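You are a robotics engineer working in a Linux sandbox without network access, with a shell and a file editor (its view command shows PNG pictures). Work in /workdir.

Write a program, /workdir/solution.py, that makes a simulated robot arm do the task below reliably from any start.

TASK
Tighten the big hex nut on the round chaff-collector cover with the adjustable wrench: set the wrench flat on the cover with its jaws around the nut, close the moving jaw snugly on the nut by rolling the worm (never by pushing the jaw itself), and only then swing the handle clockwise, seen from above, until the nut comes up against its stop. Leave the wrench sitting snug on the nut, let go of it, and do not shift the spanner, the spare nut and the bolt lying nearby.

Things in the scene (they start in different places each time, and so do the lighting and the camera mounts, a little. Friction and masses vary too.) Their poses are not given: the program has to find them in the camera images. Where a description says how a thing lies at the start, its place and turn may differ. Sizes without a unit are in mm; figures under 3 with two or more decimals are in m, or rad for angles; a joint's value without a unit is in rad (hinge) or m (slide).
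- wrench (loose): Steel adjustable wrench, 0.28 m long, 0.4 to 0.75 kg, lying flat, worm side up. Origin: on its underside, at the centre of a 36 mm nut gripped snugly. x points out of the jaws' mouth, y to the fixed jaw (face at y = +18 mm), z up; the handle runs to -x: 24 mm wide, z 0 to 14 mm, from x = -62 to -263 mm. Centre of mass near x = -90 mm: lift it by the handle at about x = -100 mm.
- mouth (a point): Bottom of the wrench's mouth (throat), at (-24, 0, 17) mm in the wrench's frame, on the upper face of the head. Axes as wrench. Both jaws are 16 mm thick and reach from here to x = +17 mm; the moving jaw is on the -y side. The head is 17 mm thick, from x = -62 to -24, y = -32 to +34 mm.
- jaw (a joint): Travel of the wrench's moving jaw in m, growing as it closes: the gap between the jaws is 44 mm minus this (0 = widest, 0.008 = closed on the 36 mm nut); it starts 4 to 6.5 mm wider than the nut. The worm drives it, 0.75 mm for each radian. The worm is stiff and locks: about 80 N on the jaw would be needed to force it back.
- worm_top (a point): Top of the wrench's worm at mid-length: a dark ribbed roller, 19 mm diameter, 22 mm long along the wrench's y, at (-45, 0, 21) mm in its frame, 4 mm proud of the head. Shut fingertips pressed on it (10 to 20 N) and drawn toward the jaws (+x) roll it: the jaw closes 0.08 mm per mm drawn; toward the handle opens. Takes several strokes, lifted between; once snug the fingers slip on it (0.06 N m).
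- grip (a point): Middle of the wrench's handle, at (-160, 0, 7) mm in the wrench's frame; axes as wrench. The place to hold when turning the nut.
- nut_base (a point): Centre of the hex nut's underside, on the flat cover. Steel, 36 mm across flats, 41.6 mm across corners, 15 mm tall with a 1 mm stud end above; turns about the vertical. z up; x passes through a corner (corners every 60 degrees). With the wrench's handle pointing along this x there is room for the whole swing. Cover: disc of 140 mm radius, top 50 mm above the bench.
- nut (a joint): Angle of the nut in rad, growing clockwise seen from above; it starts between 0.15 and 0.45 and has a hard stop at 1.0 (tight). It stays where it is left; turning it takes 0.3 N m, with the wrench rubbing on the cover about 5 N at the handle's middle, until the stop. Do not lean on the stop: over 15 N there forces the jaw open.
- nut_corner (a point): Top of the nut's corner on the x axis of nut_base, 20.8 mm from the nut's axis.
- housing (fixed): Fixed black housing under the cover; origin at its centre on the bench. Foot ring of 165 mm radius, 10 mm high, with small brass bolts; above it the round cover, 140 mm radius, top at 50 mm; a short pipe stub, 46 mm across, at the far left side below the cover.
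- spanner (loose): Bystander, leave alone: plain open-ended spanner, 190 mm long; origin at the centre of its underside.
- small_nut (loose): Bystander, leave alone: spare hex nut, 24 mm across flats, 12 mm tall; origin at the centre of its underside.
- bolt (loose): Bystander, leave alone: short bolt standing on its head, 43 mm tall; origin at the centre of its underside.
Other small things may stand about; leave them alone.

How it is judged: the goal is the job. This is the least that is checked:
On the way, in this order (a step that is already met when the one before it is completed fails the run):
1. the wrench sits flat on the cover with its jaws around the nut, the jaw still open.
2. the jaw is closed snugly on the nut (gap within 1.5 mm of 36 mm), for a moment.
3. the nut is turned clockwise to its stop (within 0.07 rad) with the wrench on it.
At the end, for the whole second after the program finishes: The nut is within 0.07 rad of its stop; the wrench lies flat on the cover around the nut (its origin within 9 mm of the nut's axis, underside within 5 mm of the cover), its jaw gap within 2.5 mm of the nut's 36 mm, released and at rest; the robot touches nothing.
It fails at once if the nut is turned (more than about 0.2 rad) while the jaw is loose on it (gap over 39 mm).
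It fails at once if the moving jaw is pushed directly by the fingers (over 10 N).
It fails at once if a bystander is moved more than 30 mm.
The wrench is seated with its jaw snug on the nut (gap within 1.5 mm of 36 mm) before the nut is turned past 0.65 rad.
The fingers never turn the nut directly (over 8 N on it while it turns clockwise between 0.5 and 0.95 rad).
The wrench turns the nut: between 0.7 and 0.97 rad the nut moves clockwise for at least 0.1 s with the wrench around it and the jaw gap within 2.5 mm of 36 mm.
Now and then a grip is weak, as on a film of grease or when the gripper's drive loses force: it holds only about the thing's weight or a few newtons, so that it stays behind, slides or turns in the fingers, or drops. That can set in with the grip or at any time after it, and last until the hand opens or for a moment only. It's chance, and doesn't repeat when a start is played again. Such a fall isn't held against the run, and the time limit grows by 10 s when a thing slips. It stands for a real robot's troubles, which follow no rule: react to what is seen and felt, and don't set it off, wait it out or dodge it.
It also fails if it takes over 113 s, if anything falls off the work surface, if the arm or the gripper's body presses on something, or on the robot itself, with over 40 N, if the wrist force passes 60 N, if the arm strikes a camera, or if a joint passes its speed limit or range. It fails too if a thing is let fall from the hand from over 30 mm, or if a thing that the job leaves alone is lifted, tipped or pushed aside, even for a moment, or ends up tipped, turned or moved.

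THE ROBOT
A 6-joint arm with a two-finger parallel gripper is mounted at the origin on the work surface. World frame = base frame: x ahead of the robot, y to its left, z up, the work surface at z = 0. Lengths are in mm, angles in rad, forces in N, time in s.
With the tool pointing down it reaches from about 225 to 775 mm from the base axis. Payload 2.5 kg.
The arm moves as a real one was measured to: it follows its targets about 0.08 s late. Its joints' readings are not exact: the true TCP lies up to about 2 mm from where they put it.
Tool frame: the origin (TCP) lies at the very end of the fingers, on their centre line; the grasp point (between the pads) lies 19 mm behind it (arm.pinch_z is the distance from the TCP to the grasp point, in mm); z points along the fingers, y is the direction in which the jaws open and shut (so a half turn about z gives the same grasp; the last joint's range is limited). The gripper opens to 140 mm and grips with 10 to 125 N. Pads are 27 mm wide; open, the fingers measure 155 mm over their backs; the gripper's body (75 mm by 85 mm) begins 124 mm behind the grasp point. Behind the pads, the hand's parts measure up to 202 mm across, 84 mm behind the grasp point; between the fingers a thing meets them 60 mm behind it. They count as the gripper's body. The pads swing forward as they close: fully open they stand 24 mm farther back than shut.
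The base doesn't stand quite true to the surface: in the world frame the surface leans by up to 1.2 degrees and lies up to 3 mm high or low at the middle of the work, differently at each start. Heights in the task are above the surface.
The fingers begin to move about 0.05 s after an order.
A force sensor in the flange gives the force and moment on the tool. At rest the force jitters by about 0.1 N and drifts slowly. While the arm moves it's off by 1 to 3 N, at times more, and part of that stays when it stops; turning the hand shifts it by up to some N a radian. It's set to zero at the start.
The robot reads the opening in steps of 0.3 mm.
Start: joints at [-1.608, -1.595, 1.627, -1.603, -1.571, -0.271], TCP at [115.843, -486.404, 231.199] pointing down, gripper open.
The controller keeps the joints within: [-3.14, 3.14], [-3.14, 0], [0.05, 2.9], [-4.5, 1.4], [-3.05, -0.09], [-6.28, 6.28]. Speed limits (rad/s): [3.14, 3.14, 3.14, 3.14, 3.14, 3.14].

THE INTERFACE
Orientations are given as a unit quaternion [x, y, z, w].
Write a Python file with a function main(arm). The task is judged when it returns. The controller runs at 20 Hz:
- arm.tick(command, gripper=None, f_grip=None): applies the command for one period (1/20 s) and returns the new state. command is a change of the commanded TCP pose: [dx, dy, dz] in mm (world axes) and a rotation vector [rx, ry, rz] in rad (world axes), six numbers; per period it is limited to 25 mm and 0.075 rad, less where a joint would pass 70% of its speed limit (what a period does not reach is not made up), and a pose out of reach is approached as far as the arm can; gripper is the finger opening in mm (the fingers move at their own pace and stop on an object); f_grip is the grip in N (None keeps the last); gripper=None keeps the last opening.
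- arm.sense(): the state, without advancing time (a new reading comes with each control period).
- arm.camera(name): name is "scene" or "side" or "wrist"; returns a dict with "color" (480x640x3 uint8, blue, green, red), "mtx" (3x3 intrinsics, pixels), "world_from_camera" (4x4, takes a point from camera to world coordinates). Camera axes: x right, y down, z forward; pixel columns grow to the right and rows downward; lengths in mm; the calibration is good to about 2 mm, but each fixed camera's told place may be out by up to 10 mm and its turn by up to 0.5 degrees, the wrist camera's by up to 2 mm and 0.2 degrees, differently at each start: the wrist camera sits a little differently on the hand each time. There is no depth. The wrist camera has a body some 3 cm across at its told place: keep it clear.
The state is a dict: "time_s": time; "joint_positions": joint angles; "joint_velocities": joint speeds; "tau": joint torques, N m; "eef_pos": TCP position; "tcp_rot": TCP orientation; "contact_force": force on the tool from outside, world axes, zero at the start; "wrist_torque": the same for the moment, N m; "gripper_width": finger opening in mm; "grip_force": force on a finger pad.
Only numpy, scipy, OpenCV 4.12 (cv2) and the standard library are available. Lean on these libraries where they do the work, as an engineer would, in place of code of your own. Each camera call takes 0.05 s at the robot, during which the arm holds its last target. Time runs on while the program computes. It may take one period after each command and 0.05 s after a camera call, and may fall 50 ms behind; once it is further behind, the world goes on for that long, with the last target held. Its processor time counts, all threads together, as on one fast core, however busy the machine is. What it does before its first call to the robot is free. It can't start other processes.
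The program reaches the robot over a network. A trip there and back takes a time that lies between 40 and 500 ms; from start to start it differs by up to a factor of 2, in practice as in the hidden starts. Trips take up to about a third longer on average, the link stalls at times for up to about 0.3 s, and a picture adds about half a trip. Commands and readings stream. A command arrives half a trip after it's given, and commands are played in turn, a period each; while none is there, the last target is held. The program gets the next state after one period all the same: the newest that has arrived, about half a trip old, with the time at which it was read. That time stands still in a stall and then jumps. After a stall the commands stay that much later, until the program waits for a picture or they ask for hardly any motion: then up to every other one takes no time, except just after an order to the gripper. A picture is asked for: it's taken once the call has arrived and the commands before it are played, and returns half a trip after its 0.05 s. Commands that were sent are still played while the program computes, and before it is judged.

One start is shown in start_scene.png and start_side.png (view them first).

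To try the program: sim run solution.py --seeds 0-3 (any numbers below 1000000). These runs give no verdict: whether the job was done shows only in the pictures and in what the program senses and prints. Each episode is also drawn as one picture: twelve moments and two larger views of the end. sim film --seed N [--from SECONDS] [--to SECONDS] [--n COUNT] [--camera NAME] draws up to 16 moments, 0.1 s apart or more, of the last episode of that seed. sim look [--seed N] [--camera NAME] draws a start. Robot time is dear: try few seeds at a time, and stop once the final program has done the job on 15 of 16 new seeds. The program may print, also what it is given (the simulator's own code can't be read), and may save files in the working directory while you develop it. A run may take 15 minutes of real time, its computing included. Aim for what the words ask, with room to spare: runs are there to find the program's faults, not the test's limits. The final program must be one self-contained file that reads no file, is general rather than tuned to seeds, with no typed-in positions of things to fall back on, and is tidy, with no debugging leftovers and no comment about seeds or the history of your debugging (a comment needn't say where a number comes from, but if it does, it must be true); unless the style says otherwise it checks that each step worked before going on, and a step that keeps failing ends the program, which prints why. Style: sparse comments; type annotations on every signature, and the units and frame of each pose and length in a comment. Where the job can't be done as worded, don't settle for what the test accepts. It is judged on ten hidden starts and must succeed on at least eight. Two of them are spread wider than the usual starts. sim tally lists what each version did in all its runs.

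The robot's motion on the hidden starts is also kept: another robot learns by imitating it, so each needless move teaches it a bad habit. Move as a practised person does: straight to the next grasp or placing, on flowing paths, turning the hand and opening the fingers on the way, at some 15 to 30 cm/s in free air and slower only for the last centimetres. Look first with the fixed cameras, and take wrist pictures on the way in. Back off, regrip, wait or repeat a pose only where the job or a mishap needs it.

View /workdir/start_scene.png

View /workdir/start_side.png

```bash
cd /workdir; ls -la; sim --help; sim run --help; sim look --help; sim film --help; nproc; python3 -c "import cv2,scipy,sys;print(cv2.__version__,scipy.__version__,sys.version)"
```

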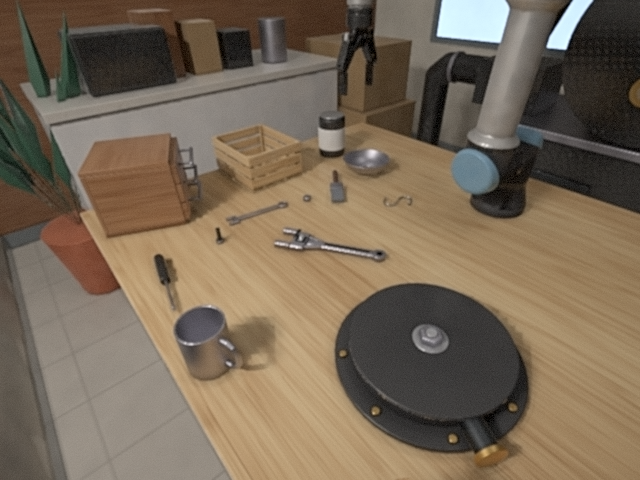

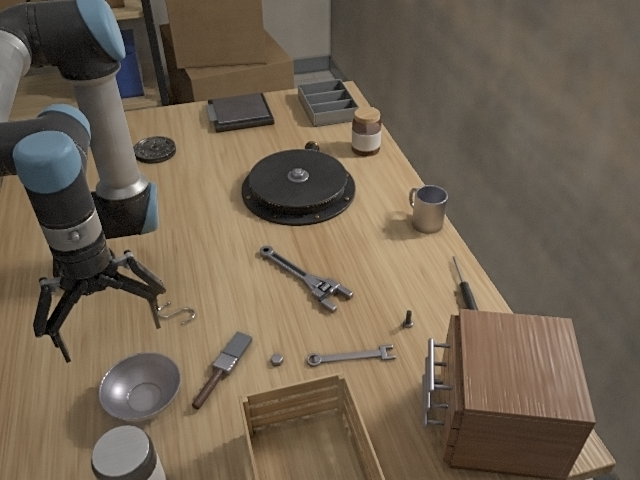

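```text
total 852
drwxr-xr-x  3 agent agent   4096 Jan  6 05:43 .
drwxr-xr-x 23 root  root    4096 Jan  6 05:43 ..
drwxr-xr-x  2 agent agent   4096 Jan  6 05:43 pics
-rw-r--r--  1 agent agent 441134 Jan  1  1970 start_scene.png
-rw-r--r--  1 agent agent 414856 Jan  1  1970 start_side.png
usage: sim [-h] {run,look,film,tally} ...

positional arguments:
  {run,look,film,tally}

options:
  -h, --help            show this help message and exit
usage: sim run [-h] [--seeds SEEDS] [--film] program

positional arguments:
  program

options:
  -h, --help     show this help message and exit
  --seeds SEEDS
  --film
usage: sim look [-h] [--seed SEED] [--camera CAMERA]

options:
  -h, --help       show this help message and exit
  --seed SEED
  --camera CAMERA
usage: sim film [-h] [--seed SEED] [--from START] [--to STOP] [--n N]
                [--camera CAMERA]

options:
  -h, --help       show this help message and exit
  --seed SEED
  --from START
  --to STOP
  --n N
  --camera CAMERA
4
4.12.0 1.16.1 3.13.15 (main, Aug  5 2026, 12:25:43) [GCC 15.3.0]
```

```bash
cd /workdir; for s in 0 1 2 3; do sim look --seed $s; done; sim look --seed 0 --camera wrist; ls -la pics; sim tally
```

```text
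picture: /workdir/pics/look_1.png
picture: /workdir/pics/look_2.png
picture: /workdir/pics/look_3.png
picture: /workdir/pics/look_4.png
picture: /workdir/pics/look_5.png
total 2104
drwxr-xr-x 2 agent agent   4096 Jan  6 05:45 .
drwxr-xr-x 3 agent agent   4096 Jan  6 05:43 ..
-rw-r--r-- 1 agent agent 427793 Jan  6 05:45 look_1.png
-rw-r--r-- 1 agent agent 444493 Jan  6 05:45 look_2.png
-rw-r--r-- 1 agent agent 437152 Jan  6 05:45 look_3.png
-rw-r--r-- 1 agent agent 434327 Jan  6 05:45 look_4.png
-rw-r--r-- 1 agent agent 391230 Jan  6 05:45 look_5.png
no runs yet
```

```bash
cd /workdir; for s in 4 5 6 7; do sim look --seed $s; done; for s in 0 1 2 3 4 5 6 7; do sim look --seed $s --camera side; done
cat > mont.py <<E
import sys,cv2,numpy as np
out,c,*f=sys.argv[1:];c=int(c)
im=[cv2.imread(x) for x in f]
while len(im)%c: im.append(im[0]*0)
cv2.imwrite(out,np.vstack([np.hstack(im[i:i+c]) for i in range(0,len(im),c)]))
E
python3 mont.py m1.png 3 pics/look_{1,2,3,4,5,6,7,8,9}.png; python3 mont.py m2.png 3 pics/look_{10..17}.png
```

View /workdir/m1.png

View /workdir/m2.png

```text
picture: /workdir/pics/look_6.png
picture: /workdir/pics/look_7.png
picture: /workdir/pics/look_8.png
picture: /workdir/pics/look_9.png
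picture: /workdir/pics/look_10.png
picture: /workdir/pics/look_11.png
picture: /workdir/pics/look_12.png
picture: /workdir/pics/look_13.png
picture: /workdir/pics/look_14.png
picture: /workdir/pics/look_15.png
picture: /workdir/pics/look_16.png
picture: /workdir/pics/look_17.png
```

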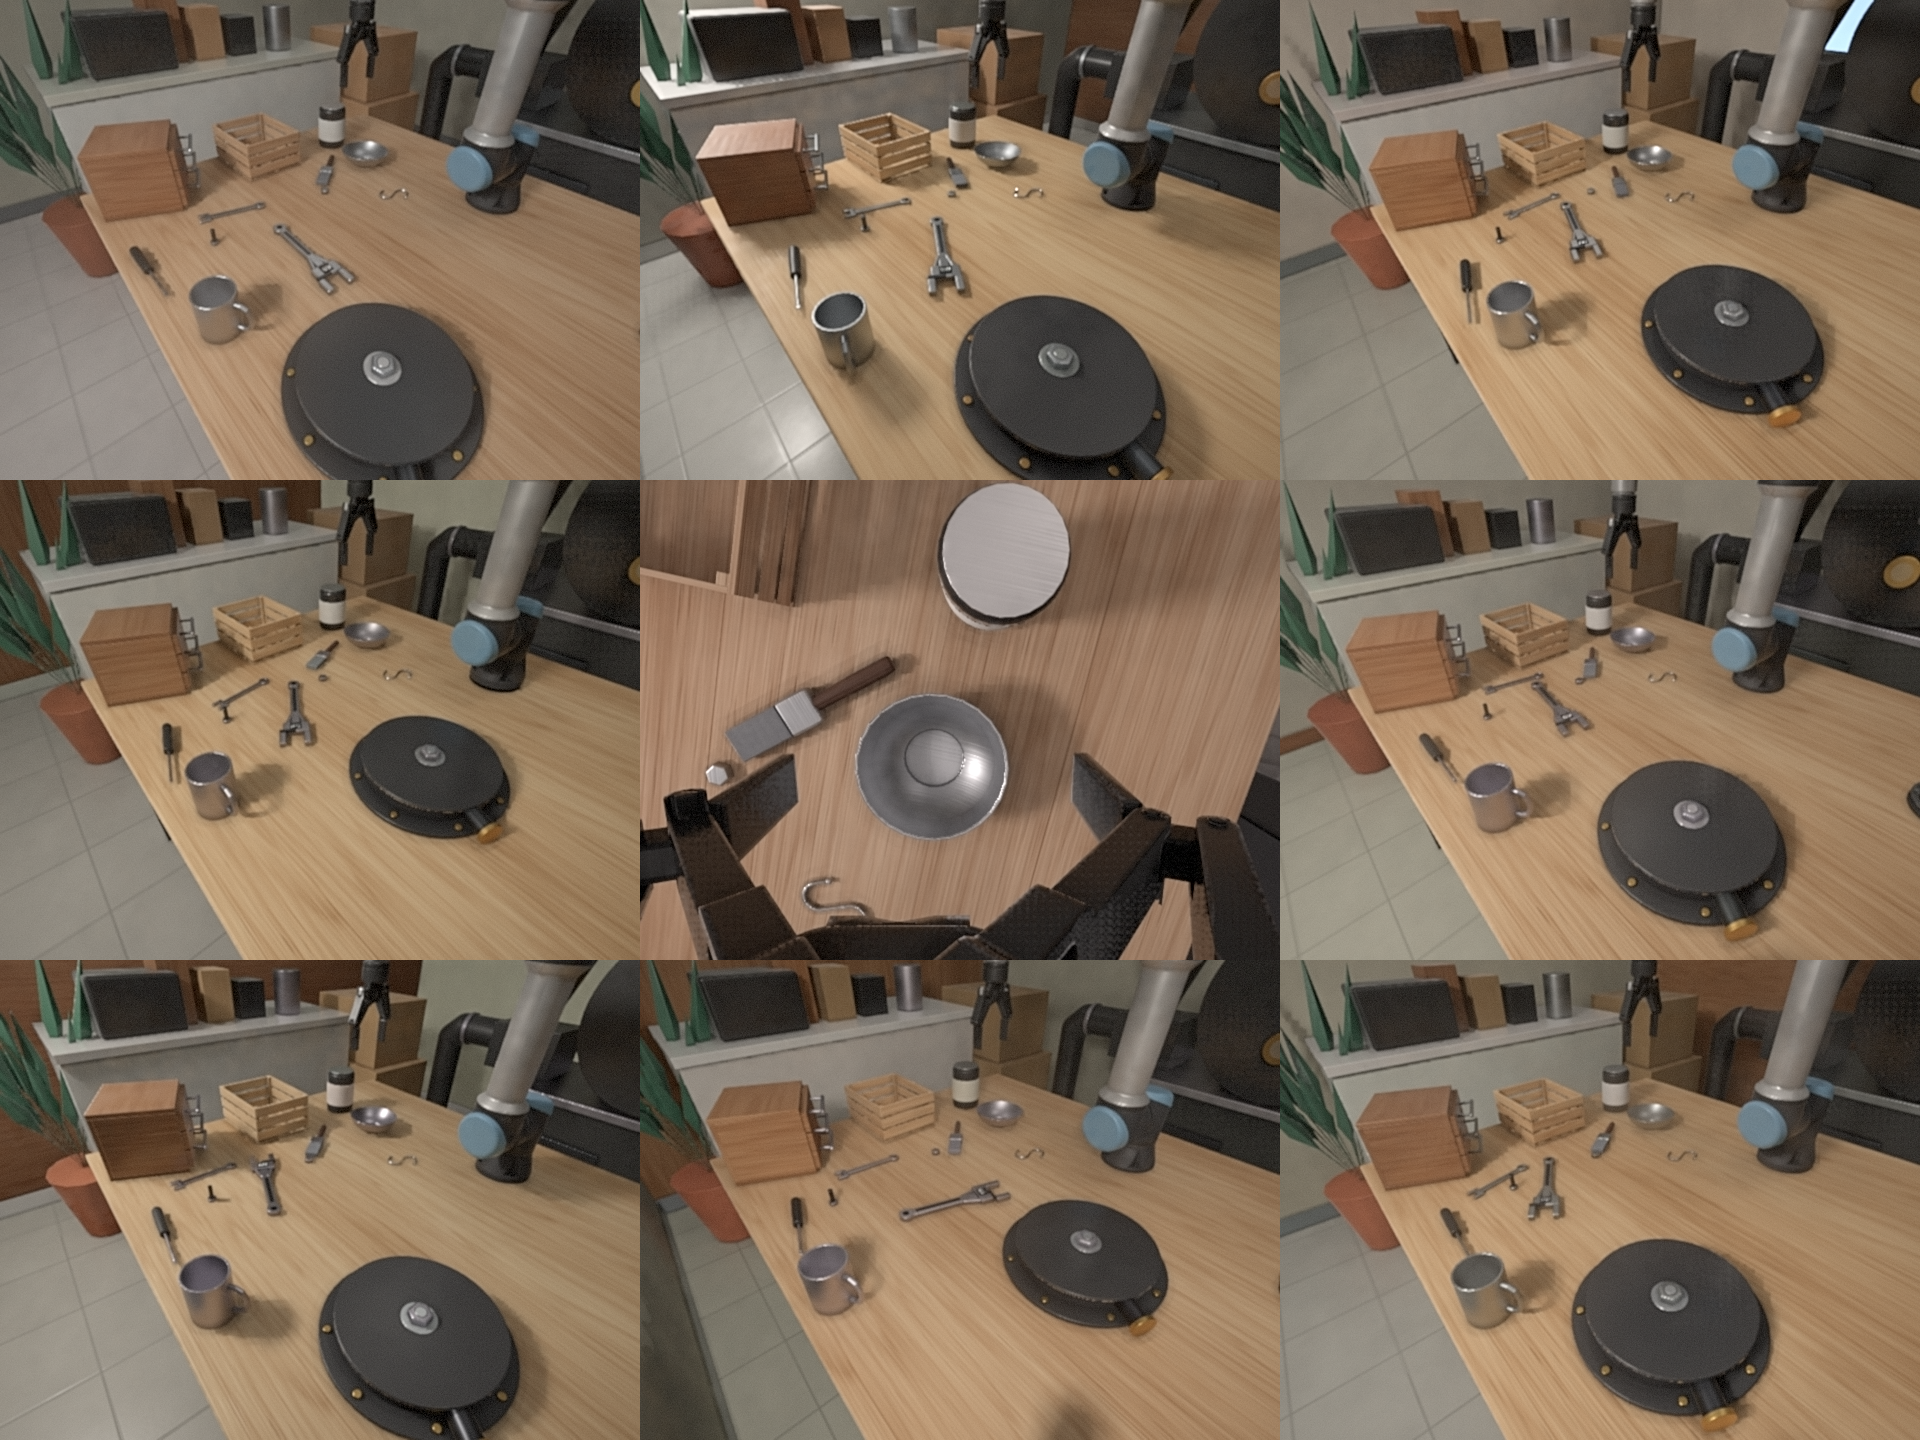

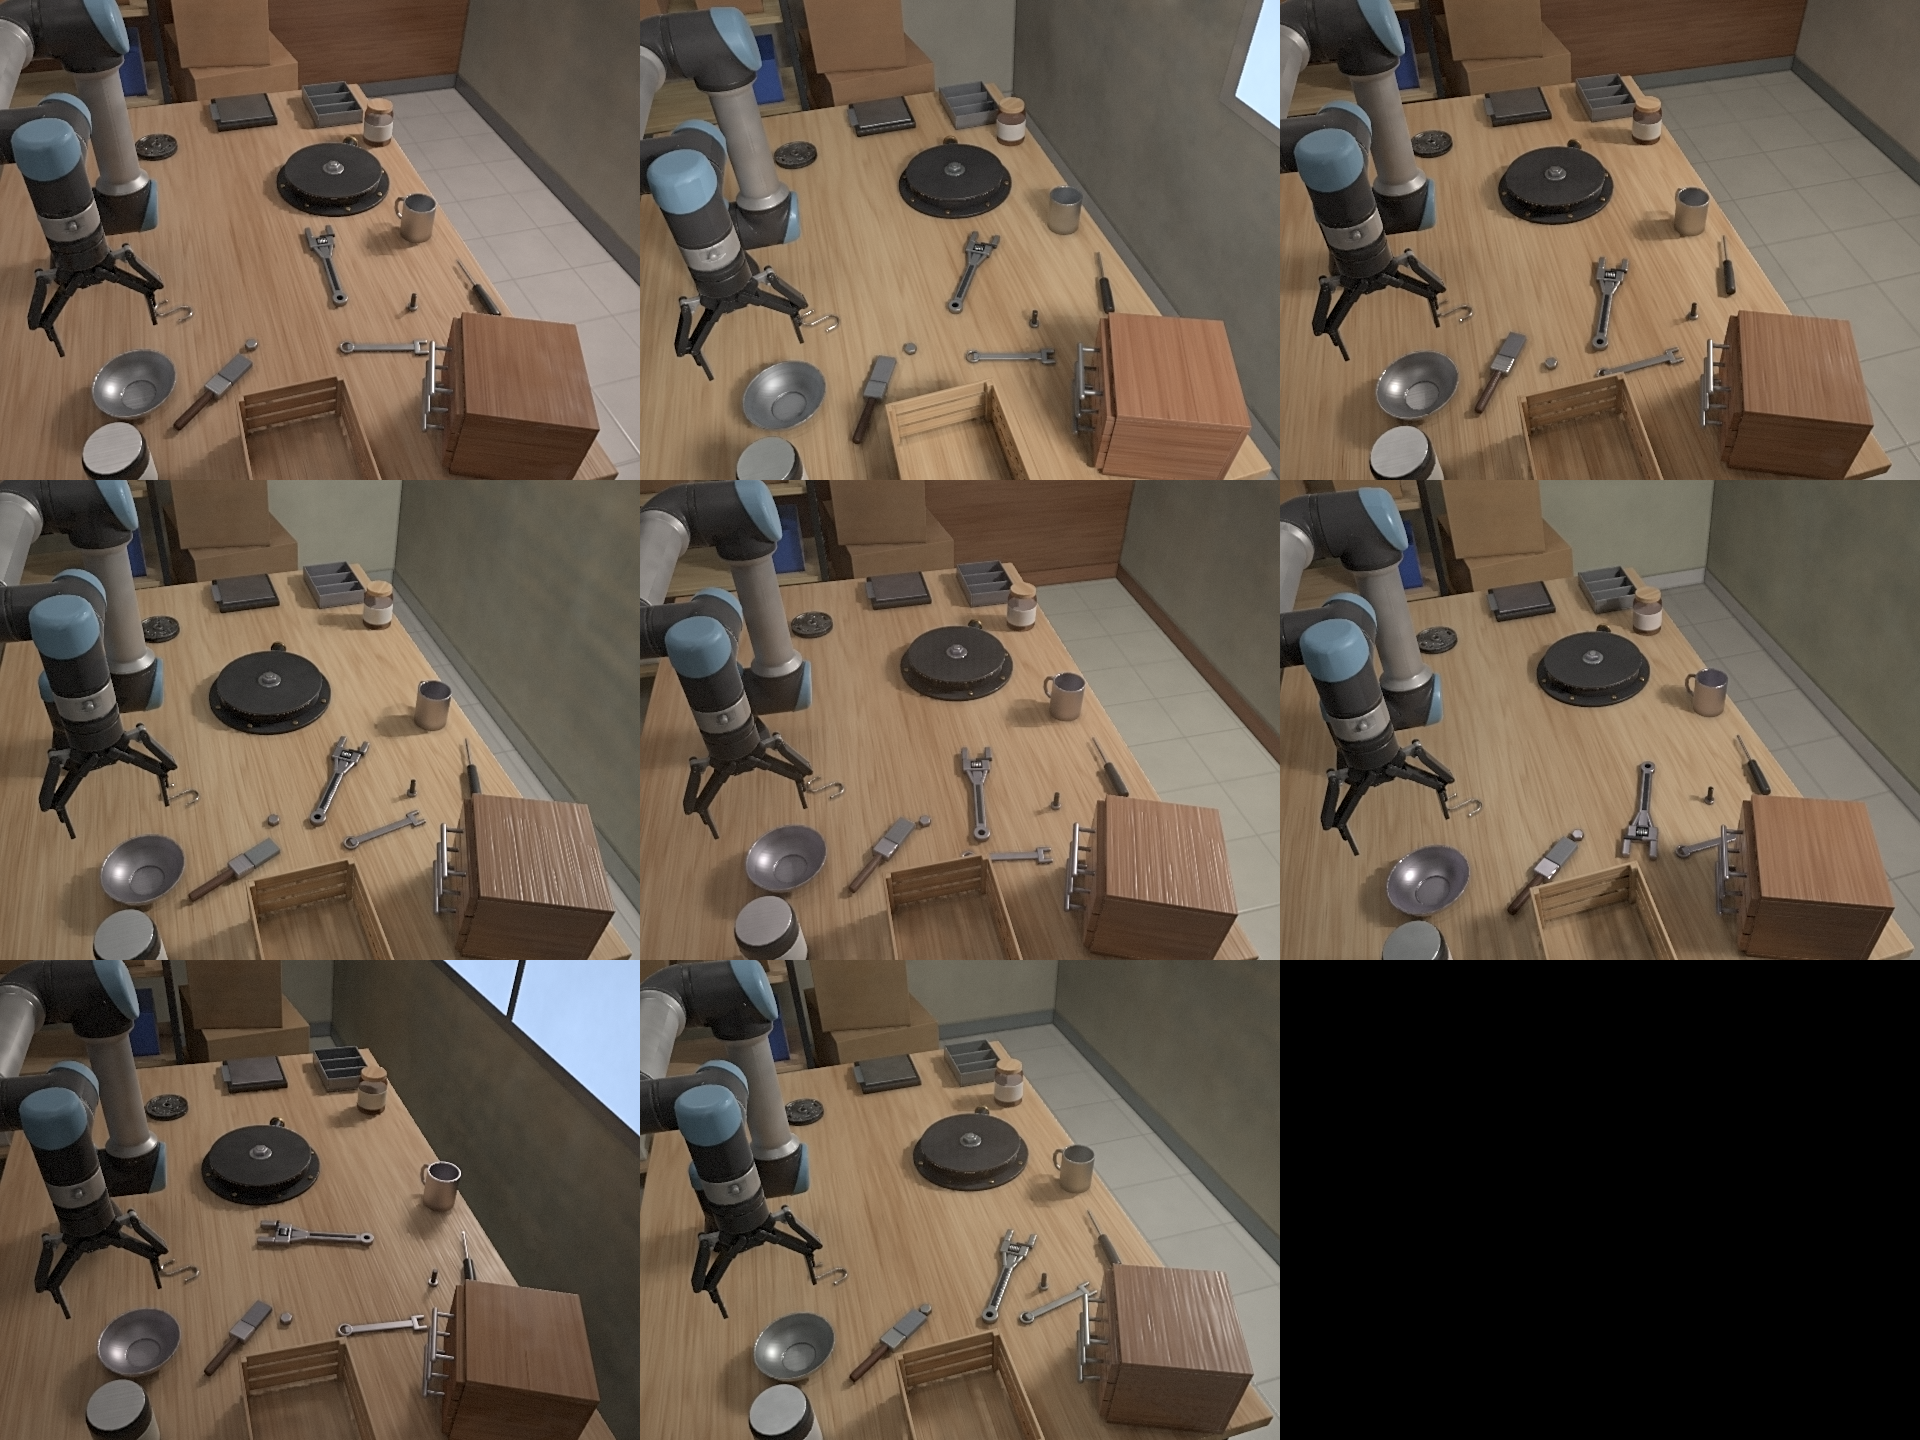

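```bash
cd /workdir; mkdir -p d; cat > p0.py <<E
import pickle,numpy as np,time
np.set_printoptions(precision=3,suppress=True)
def main(arm):
    s=arm.sense();print(s,arm.pinch_z)
    c={n:arm.camera(n) for n in ("scene","side","wrist")}
    print(arm.sense()['time_s'])
    for n in c: print(n,c[n]['mtx'],c[n]['world_from_camera'],list(c[n]))
    pickle.dump((s,c),open('d/start_%d.pkl'%(time.time()*10),'wb'))
    for i in range(20):
        s=arm.tick([0,0,2 if i<8 else 0,0,0,0],gripper=60);print(s['time_s'],s['eef_pos'],s['gripper_width'],s['contact_force'])
E
sim run p0.py --seeds 0; ls d pics
```

```text
seed 0: ran (3.23 s)
  peaks (forces smoothed over 0.04 s; joint_speed as a share of its limit): {'wrist_N': 0.69, 'joint_speed': 0.03}
  printed:
    {'time_s': 0.0, 'joint_positions': array([-1.608, -1.595,  1.627, -1.603, -1.571, -0.271]), 'joint_velocities': array([ 0.001, -0.   , -0.001, -0.   , -0.001, -0.   ]), 'tau': array([ -0.144, -21.985, -23.741,  -2.677,   0.004,   0.005]), 'eef_pos': array([ 115.832, -486.389,  231.186]), 'tcp_rot': array([ 0.785, -0.62 , -0.   , -0.   ]), 'contact_force': array([0., 0., 0.]), 'wrist_torque': array([-0.   , -0.001,  0.   ]), 'grip_force': 0.0, 'gripper_width': 139.854} 18.8
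    0.775
    scene [[357.954   0.    321.641]
     [  0.    357.954 241.226]
     [  0.      0.      1.   ]] [[ -0.773   0.384  -0.504 971.405]
     [  0.634   0.492  -0.597 379.073]
     [  0.019  -0.781  -0.624 576.475]
     [  0.      0.      0.      1.   ]] ['color', 'mtx', 'world_from_camera']
    side [[603.258   0.    323.288]
     [  0.    603.258 239.743]
     [  0.      0.      1.   ]] [[    0.967    -0.163     0.196   284.954]
     [   -0.255    -0.618     0.744 -1210.067]
     [   -0.       -0.769    -0.639  1002.224]
     [    0.        0.        0.        1.   ]] ['color', 'mtx', 'world_from_camera']
    wrist [[411.145   0.    321.812]
     [  0.    411.145 243.95 ]
     [  0.      0.      1.   ]] [[  -0.973   -0.227   -0.047  117.785]
     [  -0.232    0.951    0.202 -556.984]
     [  -0.001    0.208   -0.978  454.554]
     [   0.       0.       0.       1.   ]] ['color', 'mtx', 'world_from_camera']
    0.825 [ 115.835 -486.394  231.163] 139.854 [-0.067 -0.017 -0.059]
    0.875 [ 115.831 -486.416  231.196] 139.854 [0.057 0.147 0.063]
    0.925 [ 115.858 -486.421  231.226] 139.854 [ 0.013  0.035 -0.064]
    0.975 [ 115.852 -486.318  231.374] 139.854 [-0.068  0.052 -0.906]
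    1.025 [ 115.824 -486.304  232.591] 130.07399999999998 [ 0.867  0.355 -1.054]
    1.075 [ 115.839 -486.352  234.482] 117.68599999999999 [-0.249  0.239 -0.667]
    1.125 [ 115.822 -486.389  236.465] 105.298 [-0.155  0.234 -0.863]
    1.175 [ 115.848 -486.421  238.423] 92.584 [ 0.009 -0.327 -0.632]
    1.225 [ 115.852 -486.406  240.238] 80.196 [ 0.3   -0.055 -0.749]
    1.275 [ 115.843 -486.422  242.197] 67.808 [-0.184 -0.134 -0.311]
    1.325 [ 115.847 -486.386  244.164] 60.31 [-0.543  0.126 -0.554]
    1.375 [ 115.855 -486.437  246.084] 59.984 [-0.178  0.454 -0.308]
    1.425 [ 115.838 -486.534  247.077] 59.984 [-0.056  0.525 -0.554]
    1.475 [ 115.845 -486.461  247.226] 59.984 [-0.113  0.337 -0.702]
    1.525 [ 115.829 -486.47   247.224] 59.984 [-0.207  0.309 -0.531]
    1.575 [ 115.83  -486.433  247.227] 59.984 [ 0.016  0.428 -0.591]
    1.6167 [ 115.837 -486.402  247.21 ] 59.984 [-0.116  0.18  -0.622]
    1.675 [ 115.846 -486.413  247.218] 59.984 [-0.136  0.31  -0.571]
    1.725 [ 115.834 -486.421  247.221] 59.984 [-0.097  0.456 -0.717]
    1.775 [ 115.839 -486.392  247.169] 59.984 [-0.024  0.58  -0.448]
seed 0 drawn, picture: /workdir/pics/film_1_0.png
1 run
d:
start_17992160514.pkl

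pics:
film_1_0.png
look_1.png
look_10.png
look_11.png
look_12.png
look_13.png
look_14.png
look_15.png
look_16.png
look_17.png
look_2.png
look_3.png
look_4.png
look_5.png
look_6.png
look_7.png
look_8.png
look_9.png
```

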